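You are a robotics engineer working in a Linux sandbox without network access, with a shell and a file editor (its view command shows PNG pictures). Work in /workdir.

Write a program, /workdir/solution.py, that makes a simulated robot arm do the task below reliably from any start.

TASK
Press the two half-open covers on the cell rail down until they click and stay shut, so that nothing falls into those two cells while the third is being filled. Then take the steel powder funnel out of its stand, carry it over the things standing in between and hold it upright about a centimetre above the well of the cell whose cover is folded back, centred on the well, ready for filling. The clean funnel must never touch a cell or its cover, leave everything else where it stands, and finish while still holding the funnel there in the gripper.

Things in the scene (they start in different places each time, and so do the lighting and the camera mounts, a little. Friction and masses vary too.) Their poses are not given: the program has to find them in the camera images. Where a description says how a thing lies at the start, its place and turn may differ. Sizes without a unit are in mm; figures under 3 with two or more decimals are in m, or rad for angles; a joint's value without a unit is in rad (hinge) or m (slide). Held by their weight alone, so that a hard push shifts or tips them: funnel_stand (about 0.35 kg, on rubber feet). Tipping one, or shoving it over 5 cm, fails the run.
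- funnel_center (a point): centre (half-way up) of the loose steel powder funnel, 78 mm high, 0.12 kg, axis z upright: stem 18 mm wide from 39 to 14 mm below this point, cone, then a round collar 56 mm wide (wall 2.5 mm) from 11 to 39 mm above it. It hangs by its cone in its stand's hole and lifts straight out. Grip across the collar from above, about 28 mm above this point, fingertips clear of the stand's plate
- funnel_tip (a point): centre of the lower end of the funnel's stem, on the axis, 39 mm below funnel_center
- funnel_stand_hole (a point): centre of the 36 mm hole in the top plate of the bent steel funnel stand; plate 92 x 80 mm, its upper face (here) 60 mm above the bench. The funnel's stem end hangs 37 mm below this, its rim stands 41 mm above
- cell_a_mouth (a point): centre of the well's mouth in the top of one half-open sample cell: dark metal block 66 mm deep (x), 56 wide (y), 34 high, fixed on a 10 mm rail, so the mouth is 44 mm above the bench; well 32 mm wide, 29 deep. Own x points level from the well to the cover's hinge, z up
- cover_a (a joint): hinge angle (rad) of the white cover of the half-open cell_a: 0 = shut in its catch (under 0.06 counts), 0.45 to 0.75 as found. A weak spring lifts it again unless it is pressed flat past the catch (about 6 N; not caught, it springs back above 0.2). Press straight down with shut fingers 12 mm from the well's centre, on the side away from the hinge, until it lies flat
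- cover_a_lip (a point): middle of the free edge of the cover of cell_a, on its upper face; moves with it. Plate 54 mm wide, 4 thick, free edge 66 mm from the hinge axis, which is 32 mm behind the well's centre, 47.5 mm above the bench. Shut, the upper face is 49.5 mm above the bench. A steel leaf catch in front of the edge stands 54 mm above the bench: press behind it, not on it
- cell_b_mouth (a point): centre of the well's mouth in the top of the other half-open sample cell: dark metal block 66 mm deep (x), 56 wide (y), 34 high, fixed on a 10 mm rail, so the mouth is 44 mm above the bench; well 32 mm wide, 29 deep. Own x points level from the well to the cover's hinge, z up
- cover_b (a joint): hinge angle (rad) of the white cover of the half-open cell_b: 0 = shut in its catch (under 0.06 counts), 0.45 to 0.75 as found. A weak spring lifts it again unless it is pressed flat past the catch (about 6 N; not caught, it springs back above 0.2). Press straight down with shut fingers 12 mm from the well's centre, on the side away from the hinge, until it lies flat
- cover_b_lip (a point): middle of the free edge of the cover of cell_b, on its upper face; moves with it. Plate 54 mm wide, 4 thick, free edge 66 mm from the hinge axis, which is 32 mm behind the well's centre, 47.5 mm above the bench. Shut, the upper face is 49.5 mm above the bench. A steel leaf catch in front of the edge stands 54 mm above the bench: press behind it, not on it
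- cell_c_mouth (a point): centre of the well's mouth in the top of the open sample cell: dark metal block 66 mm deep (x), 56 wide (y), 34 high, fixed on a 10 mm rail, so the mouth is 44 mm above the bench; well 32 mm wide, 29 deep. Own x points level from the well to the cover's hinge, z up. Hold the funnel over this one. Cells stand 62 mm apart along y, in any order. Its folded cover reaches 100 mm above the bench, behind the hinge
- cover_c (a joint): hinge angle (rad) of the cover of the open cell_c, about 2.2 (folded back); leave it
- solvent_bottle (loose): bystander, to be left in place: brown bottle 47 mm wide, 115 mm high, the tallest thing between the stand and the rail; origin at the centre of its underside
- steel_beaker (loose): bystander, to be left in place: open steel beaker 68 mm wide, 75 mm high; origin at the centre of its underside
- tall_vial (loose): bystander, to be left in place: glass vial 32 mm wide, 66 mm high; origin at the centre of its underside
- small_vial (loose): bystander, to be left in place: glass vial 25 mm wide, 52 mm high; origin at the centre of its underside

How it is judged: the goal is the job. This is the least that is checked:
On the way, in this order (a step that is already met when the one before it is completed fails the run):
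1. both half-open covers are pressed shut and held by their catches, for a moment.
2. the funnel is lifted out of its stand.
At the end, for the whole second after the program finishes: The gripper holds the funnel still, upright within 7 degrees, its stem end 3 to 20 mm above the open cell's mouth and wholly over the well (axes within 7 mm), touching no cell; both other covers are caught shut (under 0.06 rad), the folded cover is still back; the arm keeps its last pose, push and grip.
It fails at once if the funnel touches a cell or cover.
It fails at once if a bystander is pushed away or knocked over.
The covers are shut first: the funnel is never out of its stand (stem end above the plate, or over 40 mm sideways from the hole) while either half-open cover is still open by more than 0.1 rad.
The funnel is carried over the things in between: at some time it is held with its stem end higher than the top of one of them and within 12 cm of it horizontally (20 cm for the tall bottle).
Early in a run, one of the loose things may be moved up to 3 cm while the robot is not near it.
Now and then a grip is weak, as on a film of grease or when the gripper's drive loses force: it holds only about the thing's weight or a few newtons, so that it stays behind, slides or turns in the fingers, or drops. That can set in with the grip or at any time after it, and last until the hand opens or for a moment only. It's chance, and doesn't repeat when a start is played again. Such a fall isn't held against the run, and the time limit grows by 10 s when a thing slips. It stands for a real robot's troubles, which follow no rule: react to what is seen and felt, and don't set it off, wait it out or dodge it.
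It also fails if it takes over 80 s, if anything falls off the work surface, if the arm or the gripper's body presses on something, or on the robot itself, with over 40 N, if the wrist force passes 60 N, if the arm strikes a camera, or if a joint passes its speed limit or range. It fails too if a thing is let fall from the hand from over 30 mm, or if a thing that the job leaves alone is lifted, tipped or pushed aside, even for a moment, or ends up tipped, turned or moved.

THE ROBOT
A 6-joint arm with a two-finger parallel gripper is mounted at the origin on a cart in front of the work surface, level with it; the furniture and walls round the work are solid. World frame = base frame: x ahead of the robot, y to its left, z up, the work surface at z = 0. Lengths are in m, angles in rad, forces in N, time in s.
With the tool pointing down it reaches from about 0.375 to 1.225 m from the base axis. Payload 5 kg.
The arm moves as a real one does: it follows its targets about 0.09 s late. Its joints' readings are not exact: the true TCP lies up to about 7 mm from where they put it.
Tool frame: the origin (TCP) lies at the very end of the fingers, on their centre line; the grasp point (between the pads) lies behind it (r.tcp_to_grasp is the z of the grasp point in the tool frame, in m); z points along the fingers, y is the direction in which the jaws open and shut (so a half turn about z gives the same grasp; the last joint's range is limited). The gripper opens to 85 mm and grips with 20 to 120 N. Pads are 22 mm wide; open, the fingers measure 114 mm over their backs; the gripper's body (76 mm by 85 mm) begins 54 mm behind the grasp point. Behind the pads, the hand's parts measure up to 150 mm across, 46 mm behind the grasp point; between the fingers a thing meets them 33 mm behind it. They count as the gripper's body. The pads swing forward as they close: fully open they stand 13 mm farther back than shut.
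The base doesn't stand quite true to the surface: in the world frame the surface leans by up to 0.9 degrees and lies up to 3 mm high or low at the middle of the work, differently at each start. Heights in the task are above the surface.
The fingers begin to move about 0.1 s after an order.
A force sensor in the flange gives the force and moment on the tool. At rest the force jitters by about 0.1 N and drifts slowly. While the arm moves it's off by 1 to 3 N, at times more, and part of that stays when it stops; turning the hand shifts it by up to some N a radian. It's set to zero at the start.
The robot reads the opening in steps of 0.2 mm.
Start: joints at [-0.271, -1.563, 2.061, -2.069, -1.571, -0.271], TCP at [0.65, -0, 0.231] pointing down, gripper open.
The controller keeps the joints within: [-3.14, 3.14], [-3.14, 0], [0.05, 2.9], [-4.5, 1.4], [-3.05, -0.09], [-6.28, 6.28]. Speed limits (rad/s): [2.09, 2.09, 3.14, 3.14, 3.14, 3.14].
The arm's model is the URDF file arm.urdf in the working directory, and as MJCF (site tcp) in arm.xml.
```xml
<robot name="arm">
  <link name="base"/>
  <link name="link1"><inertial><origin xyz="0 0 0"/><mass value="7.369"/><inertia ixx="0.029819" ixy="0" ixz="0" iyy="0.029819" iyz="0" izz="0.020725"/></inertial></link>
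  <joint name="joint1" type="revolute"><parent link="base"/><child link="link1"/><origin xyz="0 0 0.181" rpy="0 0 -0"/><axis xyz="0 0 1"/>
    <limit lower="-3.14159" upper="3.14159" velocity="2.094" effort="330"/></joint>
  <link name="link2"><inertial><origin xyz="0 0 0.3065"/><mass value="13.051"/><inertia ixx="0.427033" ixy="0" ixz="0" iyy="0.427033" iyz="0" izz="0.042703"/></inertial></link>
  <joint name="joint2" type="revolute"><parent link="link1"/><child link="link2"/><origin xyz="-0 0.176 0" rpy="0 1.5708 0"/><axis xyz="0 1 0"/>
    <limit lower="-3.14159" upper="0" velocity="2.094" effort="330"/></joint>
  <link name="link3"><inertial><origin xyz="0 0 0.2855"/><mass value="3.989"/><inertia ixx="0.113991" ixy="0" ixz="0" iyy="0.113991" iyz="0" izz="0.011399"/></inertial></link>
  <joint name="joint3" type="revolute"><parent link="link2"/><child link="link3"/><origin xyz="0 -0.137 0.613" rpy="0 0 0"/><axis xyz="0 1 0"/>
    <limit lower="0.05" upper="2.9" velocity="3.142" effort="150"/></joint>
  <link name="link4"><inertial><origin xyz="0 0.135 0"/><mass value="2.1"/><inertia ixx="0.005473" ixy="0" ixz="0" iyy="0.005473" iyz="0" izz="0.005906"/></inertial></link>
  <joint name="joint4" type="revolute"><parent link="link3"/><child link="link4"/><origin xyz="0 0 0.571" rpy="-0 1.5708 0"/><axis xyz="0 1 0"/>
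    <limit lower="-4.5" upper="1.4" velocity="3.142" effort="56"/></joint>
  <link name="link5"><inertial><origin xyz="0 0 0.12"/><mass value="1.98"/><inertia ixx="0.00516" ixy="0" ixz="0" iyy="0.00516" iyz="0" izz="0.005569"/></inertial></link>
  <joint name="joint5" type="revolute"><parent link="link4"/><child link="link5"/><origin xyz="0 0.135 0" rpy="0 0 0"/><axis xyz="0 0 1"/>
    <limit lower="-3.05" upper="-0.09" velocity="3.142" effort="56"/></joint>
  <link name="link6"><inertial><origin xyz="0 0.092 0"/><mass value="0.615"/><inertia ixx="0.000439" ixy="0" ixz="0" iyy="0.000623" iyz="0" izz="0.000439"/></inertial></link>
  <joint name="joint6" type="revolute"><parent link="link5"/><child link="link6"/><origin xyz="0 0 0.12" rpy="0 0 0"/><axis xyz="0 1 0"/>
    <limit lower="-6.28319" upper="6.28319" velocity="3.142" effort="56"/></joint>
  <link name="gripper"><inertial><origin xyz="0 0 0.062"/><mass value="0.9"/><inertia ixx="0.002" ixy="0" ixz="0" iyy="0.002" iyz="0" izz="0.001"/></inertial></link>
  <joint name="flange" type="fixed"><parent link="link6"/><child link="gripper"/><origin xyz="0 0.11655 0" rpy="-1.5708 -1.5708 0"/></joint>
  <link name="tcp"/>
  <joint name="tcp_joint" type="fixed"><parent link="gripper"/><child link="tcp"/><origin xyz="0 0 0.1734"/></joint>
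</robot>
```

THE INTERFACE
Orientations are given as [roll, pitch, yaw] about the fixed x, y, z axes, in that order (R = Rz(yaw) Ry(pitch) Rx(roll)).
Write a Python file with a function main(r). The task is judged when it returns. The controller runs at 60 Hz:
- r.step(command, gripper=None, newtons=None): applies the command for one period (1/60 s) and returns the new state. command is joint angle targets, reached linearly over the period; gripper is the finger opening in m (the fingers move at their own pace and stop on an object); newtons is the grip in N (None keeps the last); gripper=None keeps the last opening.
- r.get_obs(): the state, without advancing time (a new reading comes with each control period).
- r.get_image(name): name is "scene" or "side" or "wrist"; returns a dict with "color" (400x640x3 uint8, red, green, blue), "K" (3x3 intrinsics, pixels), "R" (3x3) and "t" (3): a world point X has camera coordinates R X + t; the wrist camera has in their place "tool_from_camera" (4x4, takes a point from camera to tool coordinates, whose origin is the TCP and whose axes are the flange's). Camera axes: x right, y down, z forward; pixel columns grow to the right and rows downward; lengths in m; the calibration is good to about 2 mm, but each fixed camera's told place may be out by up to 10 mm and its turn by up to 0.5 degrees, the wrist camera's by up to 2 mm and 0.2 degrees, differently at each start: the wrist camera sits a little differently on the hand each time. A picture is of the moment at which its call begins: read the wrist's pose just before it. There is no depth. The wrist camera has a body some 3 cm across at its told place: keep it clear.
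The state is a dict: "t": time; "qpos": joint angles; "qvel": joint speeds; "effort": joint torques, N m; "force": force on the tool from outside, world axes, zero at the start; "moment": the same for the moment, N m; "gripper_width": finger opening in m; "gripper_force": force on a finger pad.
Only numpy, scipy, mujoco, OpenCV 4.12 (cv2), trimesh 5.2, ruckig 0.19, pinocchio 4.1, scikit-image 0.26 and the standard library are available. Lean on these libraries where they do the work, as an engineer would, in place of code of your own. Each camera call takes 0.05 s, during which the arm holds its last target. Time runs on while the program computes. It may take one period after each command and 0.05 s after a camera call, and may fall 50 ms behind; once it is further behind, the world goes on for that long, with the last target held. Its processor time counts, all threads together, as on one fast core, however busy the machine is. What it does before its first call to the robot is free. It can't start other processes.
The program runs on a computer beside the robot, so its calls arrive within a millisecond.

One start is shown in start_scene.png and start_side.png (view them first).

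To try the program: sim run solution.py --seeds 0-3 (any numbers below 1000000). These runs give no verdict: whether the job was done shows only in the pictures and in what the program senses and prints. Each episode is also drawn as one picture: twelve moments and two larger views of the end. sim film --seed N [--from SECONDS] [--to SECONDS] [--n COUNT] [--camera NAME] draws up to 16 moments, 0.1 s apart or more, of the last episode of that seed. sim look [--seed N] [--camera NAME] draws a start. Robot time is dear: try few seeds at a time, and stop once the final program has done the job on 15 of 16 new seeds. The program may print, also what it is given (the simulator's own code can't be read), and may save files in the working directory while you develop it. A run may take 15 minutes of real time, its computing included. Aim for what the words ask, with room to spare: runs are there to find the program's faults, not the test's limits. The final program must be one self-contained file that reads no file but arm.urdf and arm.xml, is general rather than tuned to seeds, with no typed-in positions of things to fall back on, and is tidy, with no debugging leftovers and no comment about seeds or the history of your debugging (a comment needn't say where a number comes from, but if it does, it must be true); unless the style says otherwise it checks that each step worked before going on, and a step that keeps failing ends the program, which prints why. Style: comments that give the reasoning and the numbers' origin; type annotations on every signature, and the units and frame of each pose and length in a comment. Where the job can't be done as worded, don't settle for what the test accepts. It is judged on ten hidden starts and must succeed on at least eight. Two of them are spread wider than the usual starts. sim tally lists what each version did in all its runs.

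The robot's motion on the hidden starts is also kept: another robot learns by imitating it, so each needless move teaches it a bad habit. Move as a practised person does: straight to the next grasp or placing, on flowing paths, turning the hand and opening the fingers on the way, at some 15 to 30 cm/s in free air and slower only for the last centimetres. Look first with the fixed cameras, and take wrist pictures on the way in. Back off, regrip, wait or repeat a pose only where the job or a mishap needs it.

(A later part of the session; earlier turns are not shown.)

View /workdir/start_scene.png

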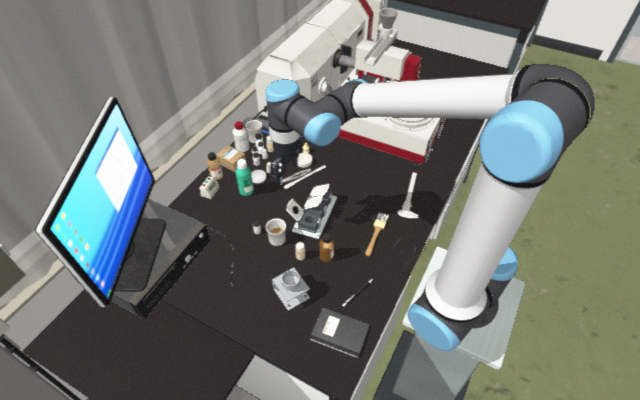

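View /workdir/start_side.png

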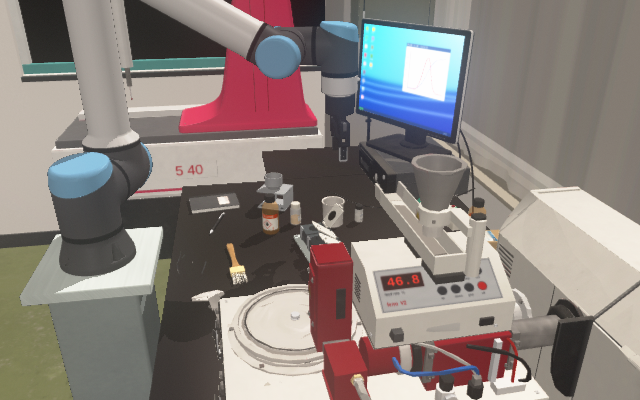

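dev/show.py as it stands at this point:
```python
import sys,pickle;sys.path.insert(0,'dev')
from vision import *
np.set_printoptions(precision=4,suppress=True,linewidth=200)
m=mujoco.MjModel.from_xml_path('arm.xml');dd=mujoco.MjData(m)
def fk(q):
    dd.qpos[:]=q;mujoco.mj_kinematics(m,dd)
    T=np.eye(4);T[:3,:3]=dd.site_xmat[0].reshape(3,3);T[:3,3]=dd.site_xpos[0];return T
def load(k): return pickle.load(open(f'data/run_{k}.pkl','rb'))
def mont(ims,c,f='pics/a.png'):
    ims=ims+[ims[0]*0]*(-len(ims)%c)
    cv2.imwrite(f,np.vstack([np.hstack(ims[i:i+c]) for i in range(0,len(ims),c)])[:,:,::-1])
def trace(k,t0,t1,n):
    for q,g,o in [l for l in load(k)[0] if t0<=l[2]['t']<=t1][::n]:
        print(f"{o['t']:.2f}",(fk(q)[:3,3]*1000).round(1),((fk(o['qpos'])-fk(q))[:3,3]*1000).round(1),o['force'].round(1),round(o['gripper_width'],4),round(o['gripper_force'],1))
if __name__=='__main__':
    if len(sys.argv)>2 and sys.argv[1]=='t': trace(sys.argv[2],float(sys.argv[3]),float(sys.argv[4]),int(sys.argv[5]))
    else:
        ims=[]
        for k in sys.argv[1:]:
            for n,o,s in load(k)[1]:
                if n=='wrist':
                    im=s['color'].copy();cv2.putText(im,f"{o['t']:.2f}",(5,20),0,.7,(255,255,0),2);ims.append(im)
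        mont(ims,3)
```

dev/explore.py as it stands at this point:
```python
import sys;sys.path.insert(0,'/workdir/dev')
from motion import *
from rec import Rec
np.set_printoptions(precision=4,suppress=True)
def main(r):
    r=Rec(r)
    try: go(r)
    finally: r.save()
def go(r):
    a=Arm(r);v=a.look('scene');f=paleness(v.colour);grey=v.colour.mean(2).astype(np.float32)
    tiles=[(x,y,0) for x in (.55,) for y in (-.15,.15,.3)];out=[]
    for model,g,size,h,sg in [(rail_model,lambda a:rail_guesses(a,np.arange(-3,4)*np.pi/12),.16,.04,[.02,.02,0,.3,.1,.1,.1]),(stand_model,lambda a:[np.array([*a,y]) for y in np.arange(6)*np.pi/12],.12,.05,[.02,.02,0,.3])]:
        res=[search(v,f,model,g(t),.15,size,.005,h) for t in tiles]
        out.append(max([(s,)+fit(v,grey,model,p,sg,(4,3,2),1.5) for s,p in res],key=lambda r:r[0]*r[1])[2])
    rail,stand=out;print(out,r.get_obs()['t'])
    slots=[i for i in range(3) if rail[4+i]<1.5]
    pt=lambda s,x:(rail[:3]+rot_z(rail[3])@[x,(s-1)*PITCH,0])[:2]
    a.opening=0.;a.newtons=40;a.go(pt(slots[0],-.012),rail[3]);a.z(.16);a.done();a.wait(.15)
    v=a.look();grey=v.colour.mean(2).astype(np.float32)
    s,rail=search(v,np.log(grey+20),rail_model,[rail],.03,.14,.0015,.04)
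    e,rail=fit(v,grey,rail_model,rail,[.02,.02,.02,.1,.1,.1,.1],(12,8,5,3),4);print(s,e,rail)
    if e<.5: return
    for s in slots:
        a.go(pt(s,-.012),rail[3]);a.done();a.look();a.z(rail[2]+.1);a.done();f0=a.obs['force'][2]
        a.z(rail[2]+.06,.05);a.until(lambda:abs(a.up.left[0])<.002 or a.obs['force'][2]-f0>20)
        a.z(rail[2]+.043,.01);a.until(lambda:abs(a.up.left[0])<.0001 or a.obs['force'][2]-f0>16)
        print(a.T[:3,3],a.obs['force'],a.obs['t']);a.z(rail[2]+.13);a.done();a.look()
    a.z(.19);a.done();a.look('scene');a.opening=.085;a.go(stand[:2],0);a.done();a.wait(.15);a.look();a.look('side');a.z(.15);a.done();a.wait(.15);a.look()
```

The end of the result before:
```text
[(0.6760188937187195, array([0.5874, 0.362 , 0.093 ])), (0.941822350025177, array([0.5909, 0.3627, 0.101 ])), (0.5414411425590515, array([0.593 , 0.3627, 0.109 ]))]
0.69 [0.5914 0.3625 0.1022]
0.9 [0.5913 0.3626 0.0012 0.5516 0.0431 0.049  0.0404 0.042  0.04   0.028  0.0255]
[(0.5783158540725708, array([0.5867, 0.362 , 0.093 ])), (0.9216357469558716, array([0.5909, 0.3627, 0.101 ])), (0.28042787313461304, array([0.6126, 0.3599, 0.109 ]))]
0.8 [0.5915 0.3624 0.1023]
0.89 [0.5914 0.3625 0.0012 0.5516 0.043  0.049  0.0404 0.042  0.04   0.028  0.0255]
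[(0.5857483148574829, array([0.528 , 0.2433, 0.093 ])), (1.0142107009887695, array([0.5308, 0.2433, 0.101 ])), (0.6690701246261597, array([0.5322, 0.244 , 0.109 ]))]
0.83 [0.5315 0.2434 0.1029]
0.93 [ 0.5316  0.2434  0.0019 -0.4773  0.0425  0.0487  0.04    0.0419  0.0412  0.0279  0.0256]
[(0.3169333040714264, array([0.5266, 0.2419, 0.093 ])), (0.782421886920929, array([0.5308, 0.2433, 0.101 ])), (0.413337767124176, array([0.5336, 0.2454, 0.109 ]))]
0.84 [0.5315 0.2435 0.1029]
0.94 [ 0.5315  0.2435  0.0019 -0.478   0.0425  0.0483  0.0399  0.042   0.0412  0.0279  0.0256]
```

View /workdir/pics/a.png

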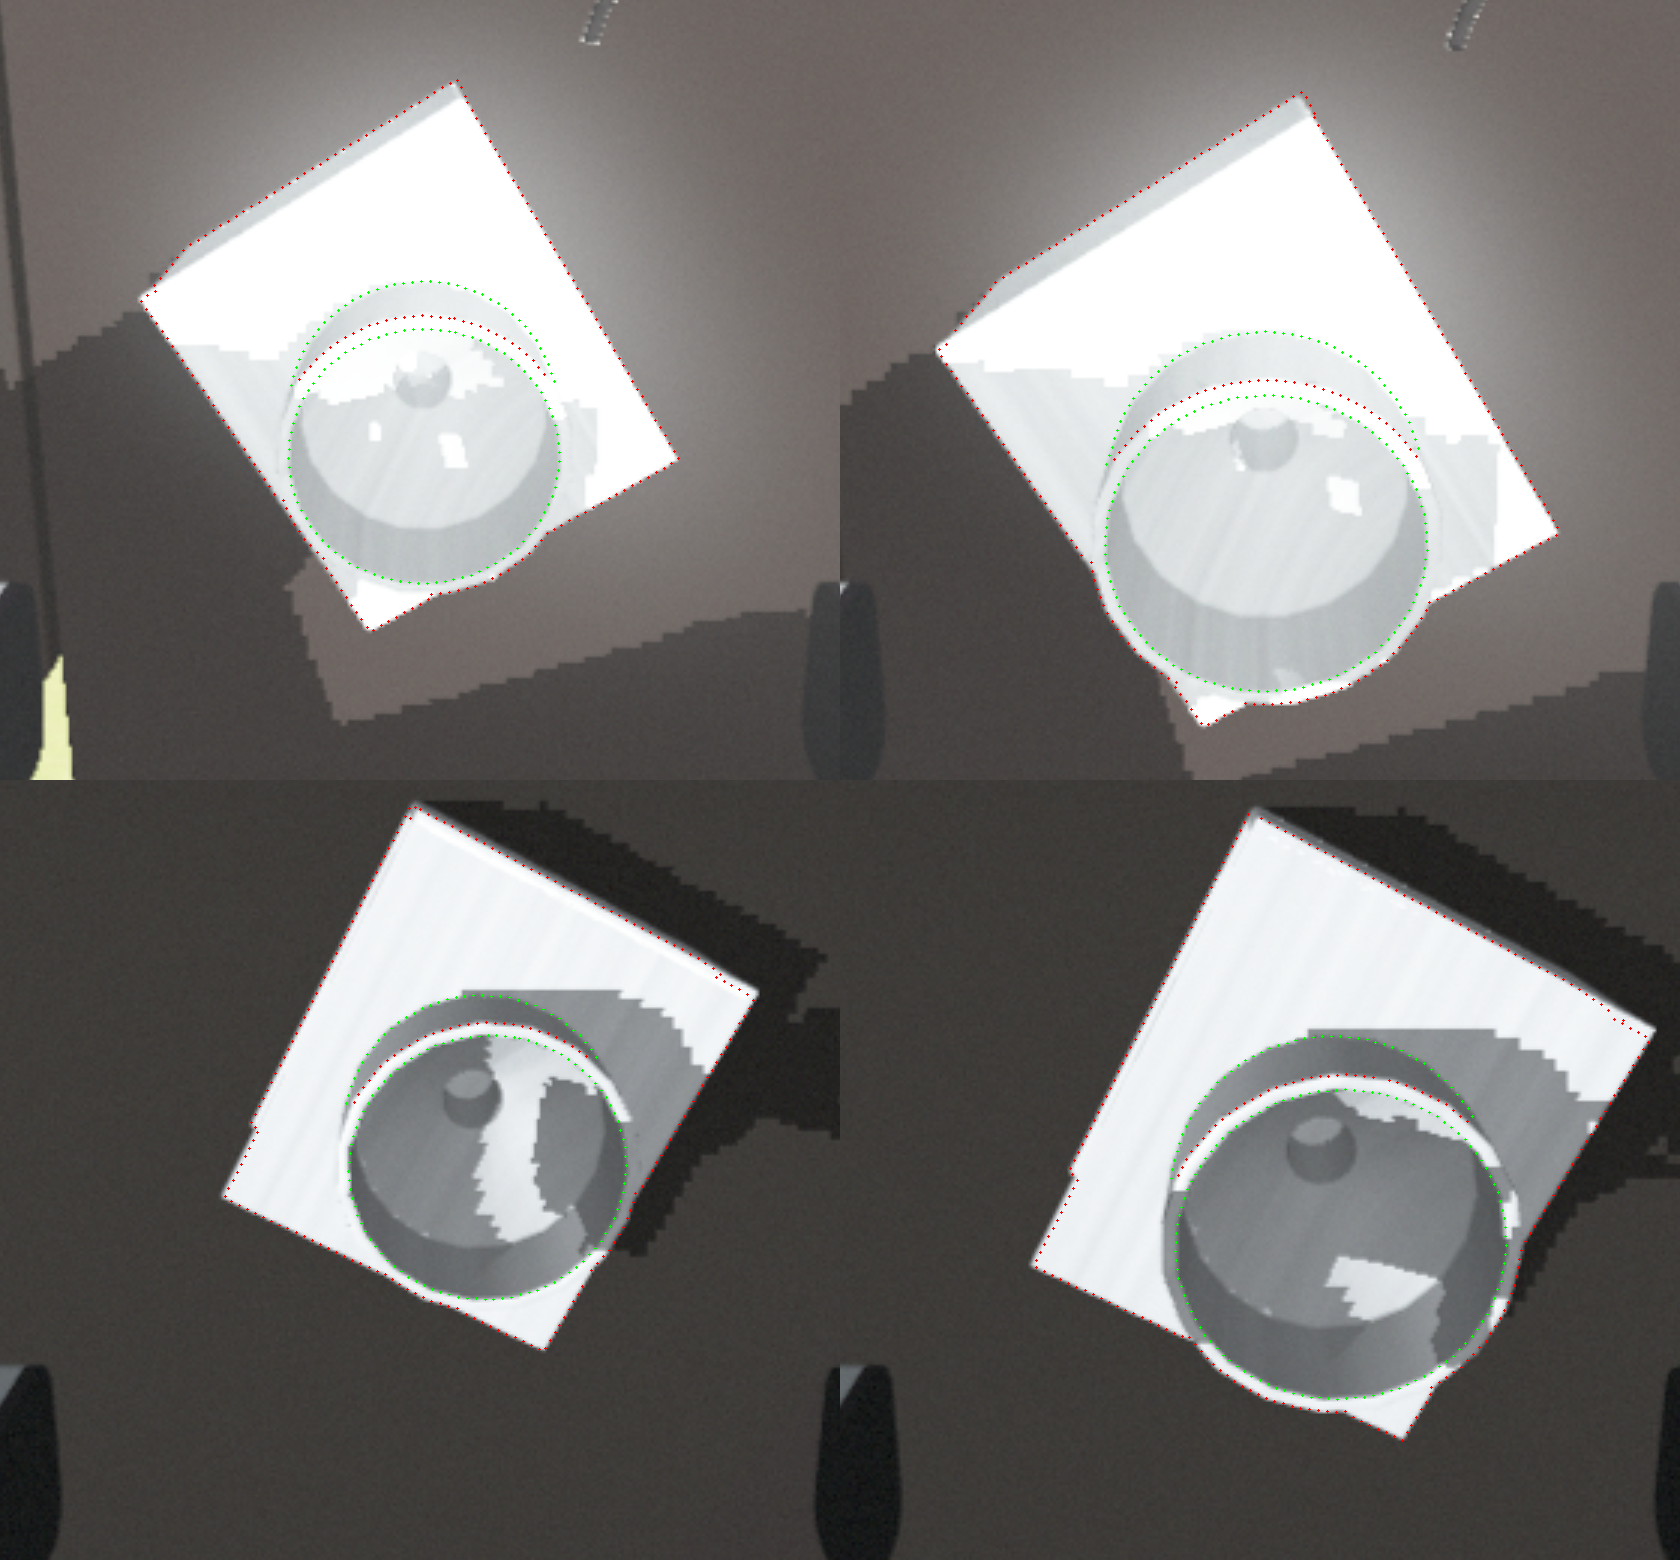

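```bash
cd /workdir; python - <<'E'
s=open('dev/explore.py').read()
s=s.replace("a.z(rail[2]+.043,.01);a.until(lambda:abs(a.up.left[0])<.0001 or a.obs['force'][2]-f0>16)","a.z(rail[2]+.045,.006);a.until(lambda:abs(a.up.left[0])<.0001 or a.obs['force'][2]-f0>30);a.z(a.T[2,3],.006);a.wait(.3);a.look();a.look('side')")
s=s.replace("a.z(rail[2]+.13);a.done();a.look()","a.z(rail[2]+.13);a.done();a.look();a.look('side')")
s=s[:s.index("a.look();a.look('side');a.z(.15)")]+'''v=a.look();grey=v.colour.mean(2).astype(np.float32)
    s,q=max([search(v,ridges(grey),rim_model,[np.array([*stand[:2],.101+dz])],.045,.042,.0007,0) for dz in (-.008,0,.008)],key=lambda r:r[0])
    e,q=fit(v,grey,rim_model,q,[.01,.01,.01],(3,2,2),2);print(s,e,q)
    a.go(q[:2],0);a.z(q[2]-.011-.0187+.003);a.done();a.wait(.15);a.look();a.opening=0.04;a.newtons=60;a.wait(.9);a.look();a.look('side');print(a.obs)
    z=a.T[2,3]-q[2]+.078;a.z(.14+z);a.done();a.look();a.look('side')
    c=[i for i in range(3) if rail[4+i]>1.5][0];a.go(pt(c,0),rail[3]);a.done();a.look();a.z(rail[2]+.057+z,.1);a.done();a.wait(.2);a.look();a.look('side')
'''
open('dev/explore.py','w').write(s)
E
sim run dev/explore.py --seeds 1
```

```text
seed 1: ran (23.17 s, 0.07 s of it while the program computed)
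  peaks (forces smoothed over 0.04 s; joint_speed as a share of its limit): {'wrist_N': 40.63, 'joint_speed': 0.3}
  printed:
    [array([ 0.476 , -0.1016,  0.    ,  0.0268,  0.5939,  0.6368,  2.2035]), array([0.607 , 0.3627, 0.    , 0.5153])] 0.125
    0.966328501701355 0.8 [ 0.4698 -0.1049  0.0019  0.0337  0.6023  0.6634  2.1997]
    [ 0.46   -0.1675  0.0516] [-11.7606   5.3246  23.09  ] 5.7917
    [ 0.4579 -0.1055  0.0515] [-11.8197   4.5971  22.6112] 11.275
    0.9428130388259888 0.6885813148788927 [0.5914 0.3625 0.1022]
    {'t': 17.375, 'qpos': array([ 0.2963, -1.3183,  2.117 , -2.3695, -1.571 ,  0.2964]), 'qvel': array([-0.0002, -0.0005, -0.0004, -0.0003,  0.0001,  0.0008]), 'effort': array([  0.4903, -57.134 , -33.9367,  -4.146 ,   0.4206,   0.0687]), 'force': array([-0.2668, -1.0379,  0.8866]), 'moment': array([-0.4663, -0.0553,  0.0054]), 'gripper_force': 6.06389544904232, 'gripper_width': 0.056960000000000004}
    saved 213915846
seed 1 drawn, picture: /workdir/pics/film_11_1.png
1 run
```

```bash
cd /workdir; python dev/show.py t 213915846 3.9 6.1 2; python dev/show.py t 213915846 16.3 20 6; python dev/show.py 213915846; cat > dev/t5.py <<'E'
from show import *
mont([cv2.resize(s['color'][140:300,220:380],None,fx=4,fy=4,interpolation=cv2.INTER_CUBIC) for n,o,s in load(sys.argv[1])[1] if n=='side'][-6:],3,'pics/b.png')
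E
python dev/t5.py 213915846
```

View /workdir/pics/a.png

View /workdir/pics/b.png

```text
3.91 [ 459.9 -167.2   59.9] [-0.  -0.   0.5] [-0.5  1.2  1. ] 0.0 0.3
3.94 [ 459.9 -167.2   59.7] [-0.  -0.   0.5] [-0.1  1.1  0.5] 0.0 0.3
3.98 [ 459.9 -167.2   59.5] [-0.  -0.   0.5] [-0.5  1.2  0.7] 0.0 0.3
4.01 [ 459.9 -167.2   59.3] [-0.  -0.   0.5] [-0.6  1.5  0.5] 0.0 0.3
4.04 [ 459.9 -167.2   59.1] [-0.  -0.   0.5] [-0.6  1.5  0.8] 0.0 0.3
4.08 [ 459.9 -167.2   58.9] [-0.  -0.   0.5] [-0.4  1.4  0.3] 0.0 0.3
4.11 [ 459.9 -167.2   58.7] [-0.  -0.   0.5] [0.3 1.5 0.4] 0.0 0.3
4.14 [ 459.9 -167.2   58.5] [-0.  -0.   0.5] [-0.2  1.5  0.7] 0.0 0.3
4.17 [ 459.9 -167.2   58.3] [-0.  -0.   0.5] [-0.3  1.1  0.7] 0.0 0.3
4.21 [ 459.9 -167.2   58.1] [-0.  -0.   0.5] [-1.1  1.   2.6] -0.0 1.4
4.24 [ 459.9 -167.2   57.9] [ 0.  -0.1  0.5] [-2.6  2.   5.9] -0.0 2.9
4.28 [ 459.9 -167.2   57.7] [ 0.  -0.1  0.6] [-3.5  2.   6.9] -0.0 3.4
4.31 [ 459.9 -167.2   57.5] [ 0.  -0.1  0.6] [-4.8  2.4 10.5] -0.0 5.0
4.34 [ 459.9 -167.2   57.3] [ 0.  -0.2  0.7] [-7.   3.6 14.3] -0.0 6.8
4.38 [ 459.9 -167.2   57.1] [ 0.1 -0.2  0.7] [-8.9  4.9 18.7] -0.0 8.8
4.41 [ 459.9 -167.2   56.9] [ 0.1 -0.2  0.8] [-11.4   5.8  23.4] -0.0 10.9
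4.44 [ 459.9 -167.2   56.7] [ 0.1 -0.3  0.8] [-5.8  0.6  6.1] -0.0 2.8
4.47 [ 459.9 -167.2   56.5] [ 0.  -0.1  0.7] [-0.9  1.5  3.4] -0.0 1.9
4.51 [ 459.9 -167.2   56.3] [ 0.1 -0.1  0.7] [-2.8  0.5  5.7] -0.0 2.8
4.54 [ 459.9 -167.2   56.1] [ 0.1 -0.2  0.7] [-3.8  0.1  7.1] -0.0 3.6
4.58 [ 459.9 -167.2   55.9] [ 0.1 -0.2  0.7] [-2.7  1.   5.4] -0.0 2.7
4.61 [ 459.9 -167.2   55.7] [ 0.  -0.1  0.6] [-3.1  0.4  4. ] -0.0 1.8
4.64 [ 459.9 -167.2   55.5] [ 0.  -0.1  0.6] [-3.5 -0.1  6.3] -0.0 2.8
4.67 [ 459.9 -167.2   55.3] [-0.  -0.1  0.6] [-3.4 -0.2  4.3] -0.0 2.2
4.71 [ 459.9 -167.2   55.1] [-0.  -0.1  0.6] [-2.3 -0.6  2.9] -0.0 1.5
4.74 [ 459.9 -167.2   54.9] [-0.  -0.1  0.6] [-1.5  0.1  2.6] -0.0 1.2
4.78 [ 459.9 -167.2   54.7] [-0.  -0.1  0.6] [-2.1  0.3  3.1] -0.0 1.1
4.81 [ 459.9 -167.2   54.5] [-0.  -0.1  0.5] [-2.2  0.2  3.2] -0.0 1.2
4.84 [ 459.9 -167.2   54.3] [-0.  -0.1  0.5] [-1.6  0.   3.3] -0.0 1.4
4.88 [ 459.9 -167.2   54.1] [-0.  -0.1  0.5] [-1.   0.1  3.1] -0.0 1.1
4.91 [ 459.9 -167.2   53.9] [ 0.  -0.1  0.5] [-0.9 -0.   2.1] 0.0 0.8
4.94 [ 459.9 -167.2   53.7] [ 0.  -0.1  0.5] [0.2 0.2 1.5] 0.0 0.5
4.97 [ 459.9 -167.2   53.5] [ 0.  -0.1  0.5] [ 0.  -0.3  1.1] 0.0 0.2
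5.01 [ 459.9 -167.2   53.3] [ 0.  -0.   0.5] [-0.   0.4  0.6] 0.0 0.0
5.04 [ 459.9 -167.2   53.1] [ 0.  -0.   0.5] [0.1 0.6 1. ] 0.0 0.0
5.08 [ 459.9 -167.2   52.9] [ 0.  -0.   0.5] [0.1 0.5 0.6] 0.0 0.0
5.11 [ 459.9 -167.2   52.7] [ 0.  -0.   0.5] [0.5 0.4 1. ] 0.0 0.0
5.14 [ 459.9 -167.2   52.5] [ 0.  -0.   0.5] [0.7 0.4 1.2] 0.0 0.0
5.17 [ 459.9 -167.2   52.3] [ 0.  -0.   0.5] [0.2 0.6 1.6] 0.0 0.3
5.21 [ 459.9 -167.2   52.1] [ 0.  -0.   0.5] [-0.6  1.   4.1] 0.0 1.5
5.24 [ 459.9 -167.2   51.9] [ 0.  -0.1  0.5] [-2.5  2.   6.5] 0.0 2.8
5.28 [ 459.9 -167.2   51.7] [ 0.  -0.1  0.6] [-3.4  2.6 10. ] 0.0 4.4
5.31 [ 459.9 -167.2   51.5] [ 0.  -0.1  0.6] [-5.7  3.4 13.2] 0.0 6.0
5.34 [ 459.9 -167.2   51.3] [ 0.1 -0.1  0.7] [-7.1  3.8 16.2] 0.0 7.6
5.38 [ 459.9 -167.2   51.1] [ 0.1 -0.2  0.7] [-8.8  4.4 19. ] 0.0 9.2
5.41 [ 459.9 -167.2   50.9] [ 0.1 -0.2  0.8] [-10.4   4.7  22.5] 0.0 10.8
5.44 [ 459.9 -167.2   50.7] [ 0.1 -0.2  0.8] [-11.7   5.5  26.1] 0.0 12.4
5.47 [ 459.9 -167.2   50.5] [ 0.1 -0.3  0.9] [-13.7   6.3  28.7] 0.0 13.9
5.51 [ 459.9 -167.2   50.3] [ 0.1 -0.3  0.9] [-14.9   6.9  31.9] 0.0 15.5
5.54 [ 459.9 -167.2   50.3] [ 0.1 -0.3  0.8] [-15.9   7.9  35.2] 0.0 17.0
5.58 [ 459.9 -167.2   50.4] [ 0.1 -0.4  0.6] [-17.6   8.   37.3] 0.0 18.3
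5.61 [ 459.9 -167.2   50.6] [ 0.2 -0.4  0.3] [-18.    8.4  37.6] 0.0 18.5
5.64 [ 459.9 -167.2   50.8] [ 0.2 -0.4  0.2] [-17.    8.2  35.5] 0.0 17.6
5.67 [ 459.9 -167.2   51. ] [ 0.1 -0.3  0.1] [-15.9   8.1  33.2] 0.0 16.2
5.71 [ 459.9 -167.2   51.2] [ 0.1 -0.3  0.1] [-14.9   7.1  29.8] 0.0 14.7
5.74 [ 459.9 -167.2   51.3] [ 0.1 -0.3  0.1] [-13.8   6.7  27.1] 0.0 13.1
5.78 [ 459.9 -167.2   51.3] [ 0.1 -0.2  0.2] [-12.5   6.1  24.4] 0.0 11.7
5.91 [ 459.9 -167.2   51.3] [ 0.1 -0.2  0.4] [-10.5   4.9  21.5] 0.0 10.4
5.94 [ 459.9 -167.2   51.5] [ 0.1 -0.2  0.2] [-10.7   4.9  21.9] 0.0 10.4
5.97 [ 459.9 -167.2   52.1] [ 0.1 -0.2 -0.4] [-10.4   4.7  21. ] 0.0 10.2
6.01 [ 459.9 -167.2   53.4] [ 0.  -0.2 -1.6] [-8.5  4.2 17.3] 0.0 8.5
6.04 [ 459.9 -167.2   55.7] [-0.  -0.1 -3.3] [-3.   2.2  7.6] 0.0 3.7
6.08 [ 459.9 -167.2   58.8] [-0.1  0.  -5.4] [ 0.6 -0.1  0. ] 0.0 0.0
16.31 [591.4 362.5  75.5] [-0.4 -0.1  1.1] [ 0.4  1.2 -0.8] 0.085 0.0
16.41 [591.4 362.5  75.5] [-0.2 -0.1 -0.2] [ 0.  -0.   0.5] 0.085 0.0
16.56 [591.4 362.5  75.5] [-0. -0. -0.] [ 0.1  0.1 -0.2] 0.085 0.0
16.66 [591.4 362.5  75.5] [ 0. -0. -0.] [0.2 0.4 0.2] 0.075 0.0
16.76 [591.4 362.5  75.5] [-0. -0. -0.] [0.  0.  0.3] 0.061 0.0
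16.86 [591.4 362.5  75.5] [ 0.3 -0.1  0.3] [-2.5 -4.3  7.5] 0.055 61.7
16.96 [591.4 362.5  75.5] [ 0.3 -0.2  0.3] [-2.1 -4.4  7.2] 0.055 61.7
17.06 [591.4 362.5  75.5] [ 0.3 -0.1  0.3] [-0.5 -2.6  2.3] 0.0557 34.2
17.16 [591.4 362.5  75.5] [ 0.1 -0.1  0.1] [-0.1 -1.1  1.2] 0.057 6.2
17.26 [591.4 362.5  75.5] [ 0.  -0.1  0. ] [-0.3 -1.3  1. ] 0.057 6.1
17.36 [591.4 362.5  75.5] [ 0.  -0.1  0. ] [ 0.1 -1.1  1.4] 0.057 6.1
17.56 [591.4 362.5  76.3] [ 0.  -0.1 -0.7] [-0.3 -1.   0.6] 0.057 6.0
17.66 [591.4 362.5  83. ] [-0.2 -0.1 -5.7] [-0.8 -0.3 -2. ] 0.057 5.6
17.76 [591.4 362.5  97.6] [ -0.4  -0.2 -12.4] [-0.1  1.  -3. ] 0.0546 63.3
17.86 [591.4 362.5 117.2] [ -0.4  -0.1 -16.4] [ 2.2  0.8 -1.4] 0.0546 63.3
17.96 [591.4 362.5 137.2] [ -0.1  -0.1 -16.7] [ 0.3  1.1 -3.1] 0.0546 63.3
18.06 [591.4 362.5 157.2] [ -0.1  -0.  -16.6] [ 1.4  1.3 -1.9] 0.0546 63.3
18.16 [591.4 362.5 175.7] [ -0.   -0.  -15.2] [ 0.1  0.5 -1.2] 0.0546 63.3
18.26 [591.4 362.5 187.3] [ 0.1  0.1 -9.5] [ 1.7  0.8 -0.2] 0.0546 63.3
18.36 [591.4 362.5 191.2] [ 0.2  0.1 -3. ] [ 0.1  0.6 -0.2] 0.0546 63.3
18.56 [591.3 362.1 191.3] [ 0.1  0.4 -0. ] [-0.4  0.1 -2.3] 0.0546 63.3
18.66 [589.8 357.4 191.3] [ 1.1  3.8 -0.1] [ 0.7  1.  -1.6] 0.0546 63.3
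18.76 [586.1 345.1 191.3] [ 2.9 10.  -0.2] [ 1.   1.8 -1.1] 0.0546 63.3
18.86 [580.  325.2 191.3] [ 4.9 16.3 -0.1] [ 0.6  2.4 -0.4] 0.0546 63.3
18.96 [572.6 300.8 191.3] [ 6.1 19.9 -0.1] [ 1.   1.4 -1.6] 0.0546 63.3
19.06 [564.9 275.8 191.3] [ 6.2 20.4 -0.1] [-0.5  0.2 -2.4] 0.0546 63.3
19.16 [557.3 250.8 191.3] [ 6.2 20.4 -0.1] [-1.2 -0.8 -2.3] 0.0546 63.3
19.26 [549.7 225.8 191.3] [ 6.2 20.4 -0.1] [ 1.8 -0.7 -2.3] 0.0546 63.3
19.36 [542.1 200.8 191.3] [ 6.2 20.4 -0.1] [ 1.   0.7 -2.4] 0.0546 63.3
19.46 [534.4 175.8 191.3] [ 6.2 20.4 -0.1] [ 1.5 -0.2 -1.1] 0.0546 63.3
19.56 [526.8 150.8 191.3] [ 6.2 20.4 -0.1] [ 0.9  0.4 -2. ] 0.0546 63.3
19.66 [519.2 125.8 191.3] [ 6.2 20.4 -0.1] [-1.7  0.4 -0.9] 0.0546 63.3
19.76 [511.6 100.8 191.3] [ 6.3 20.4 -0.1] [ 1.5  0.3 -1. ] 0.0546 63.3
19.86 [503.9  75.8 191.3] [ 6.2 20.5 -0.1] [ 0.4  0.2 -2.6] 0.0546 63.3
19.96 [496.3  50.8 191.3] [ 6.3 20.5 -0.1] [ 0.2  1.6 -1.2] 0.0546 63.3
```

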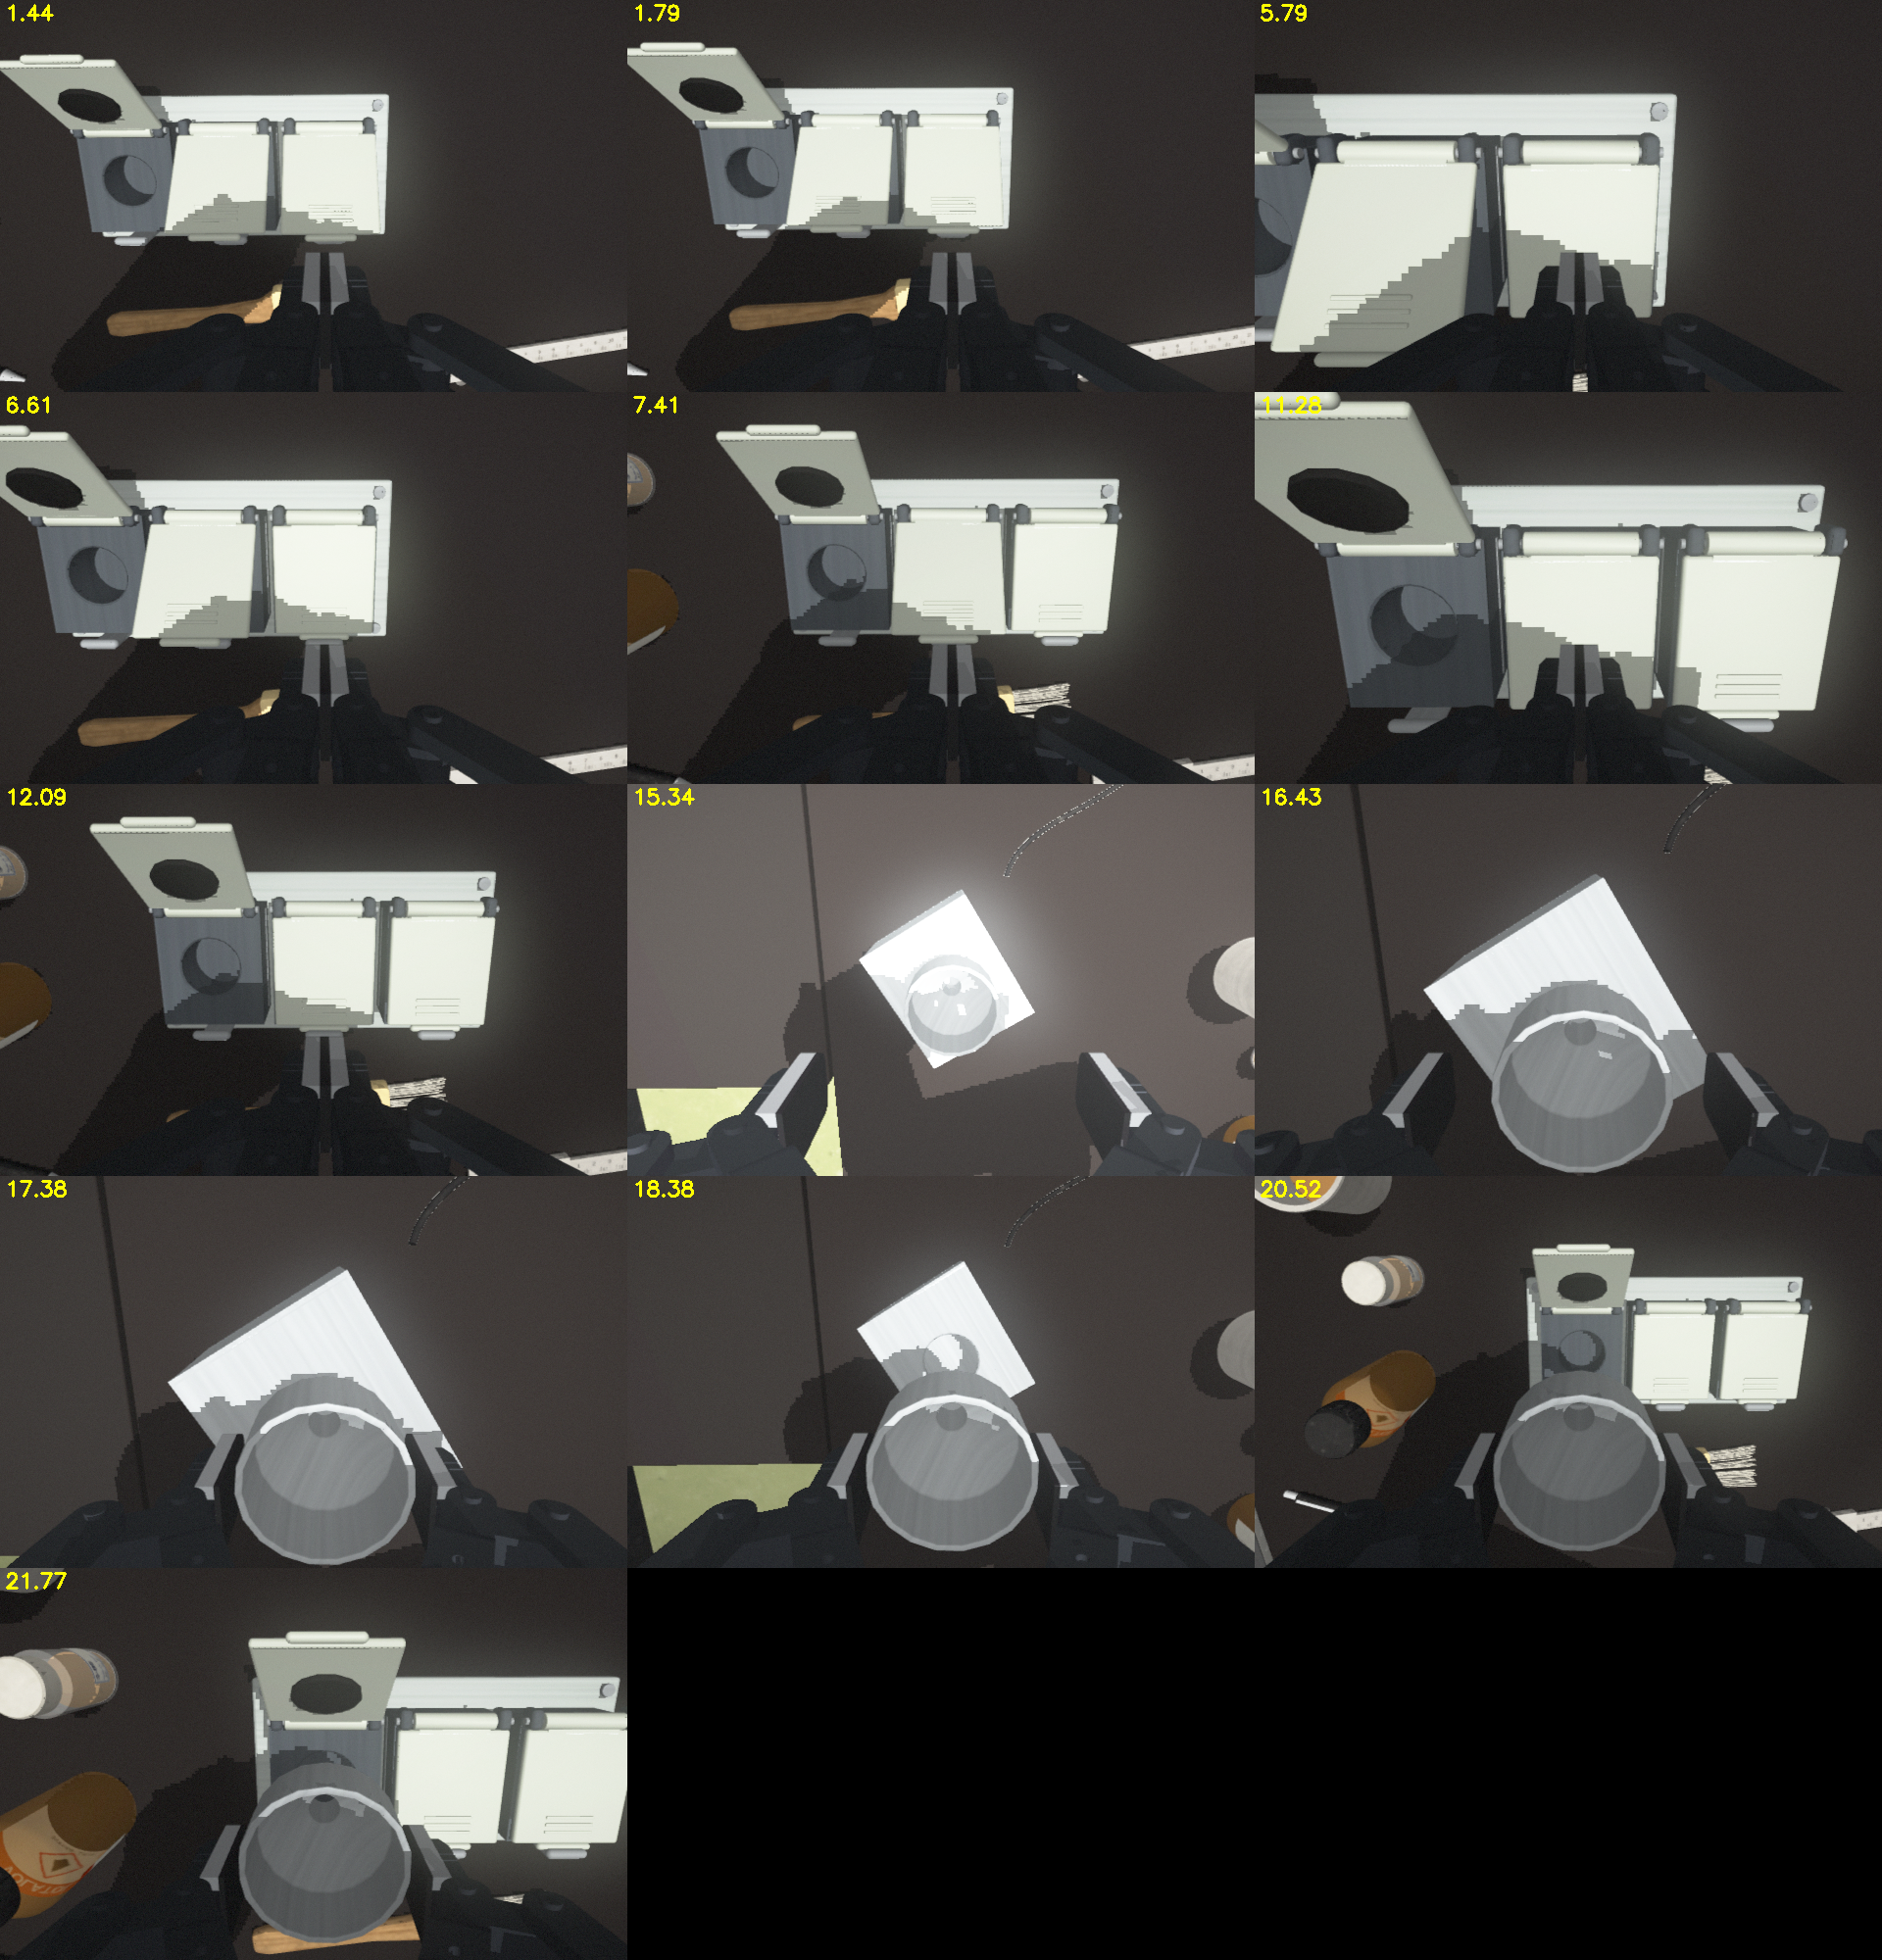

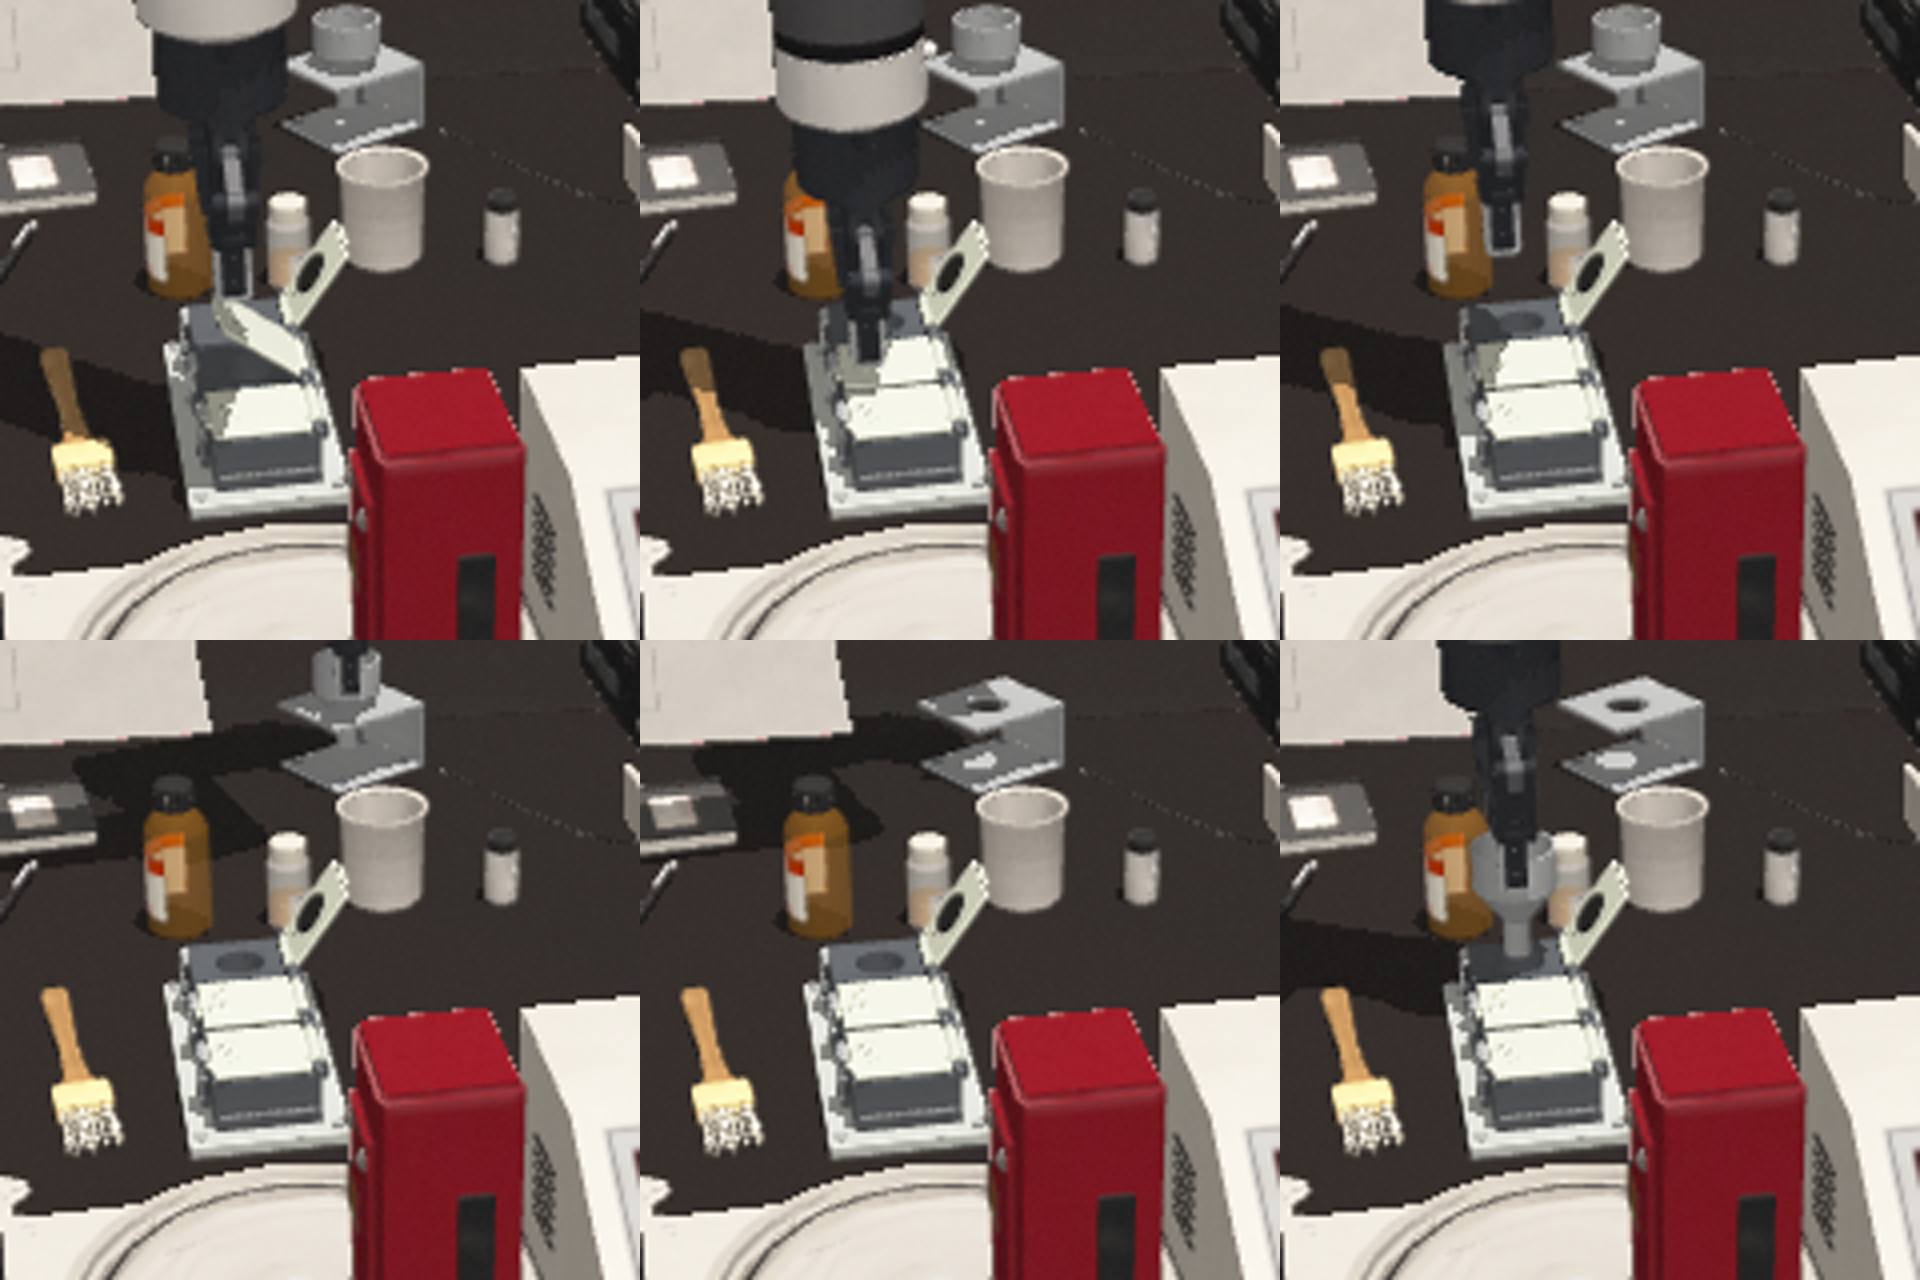

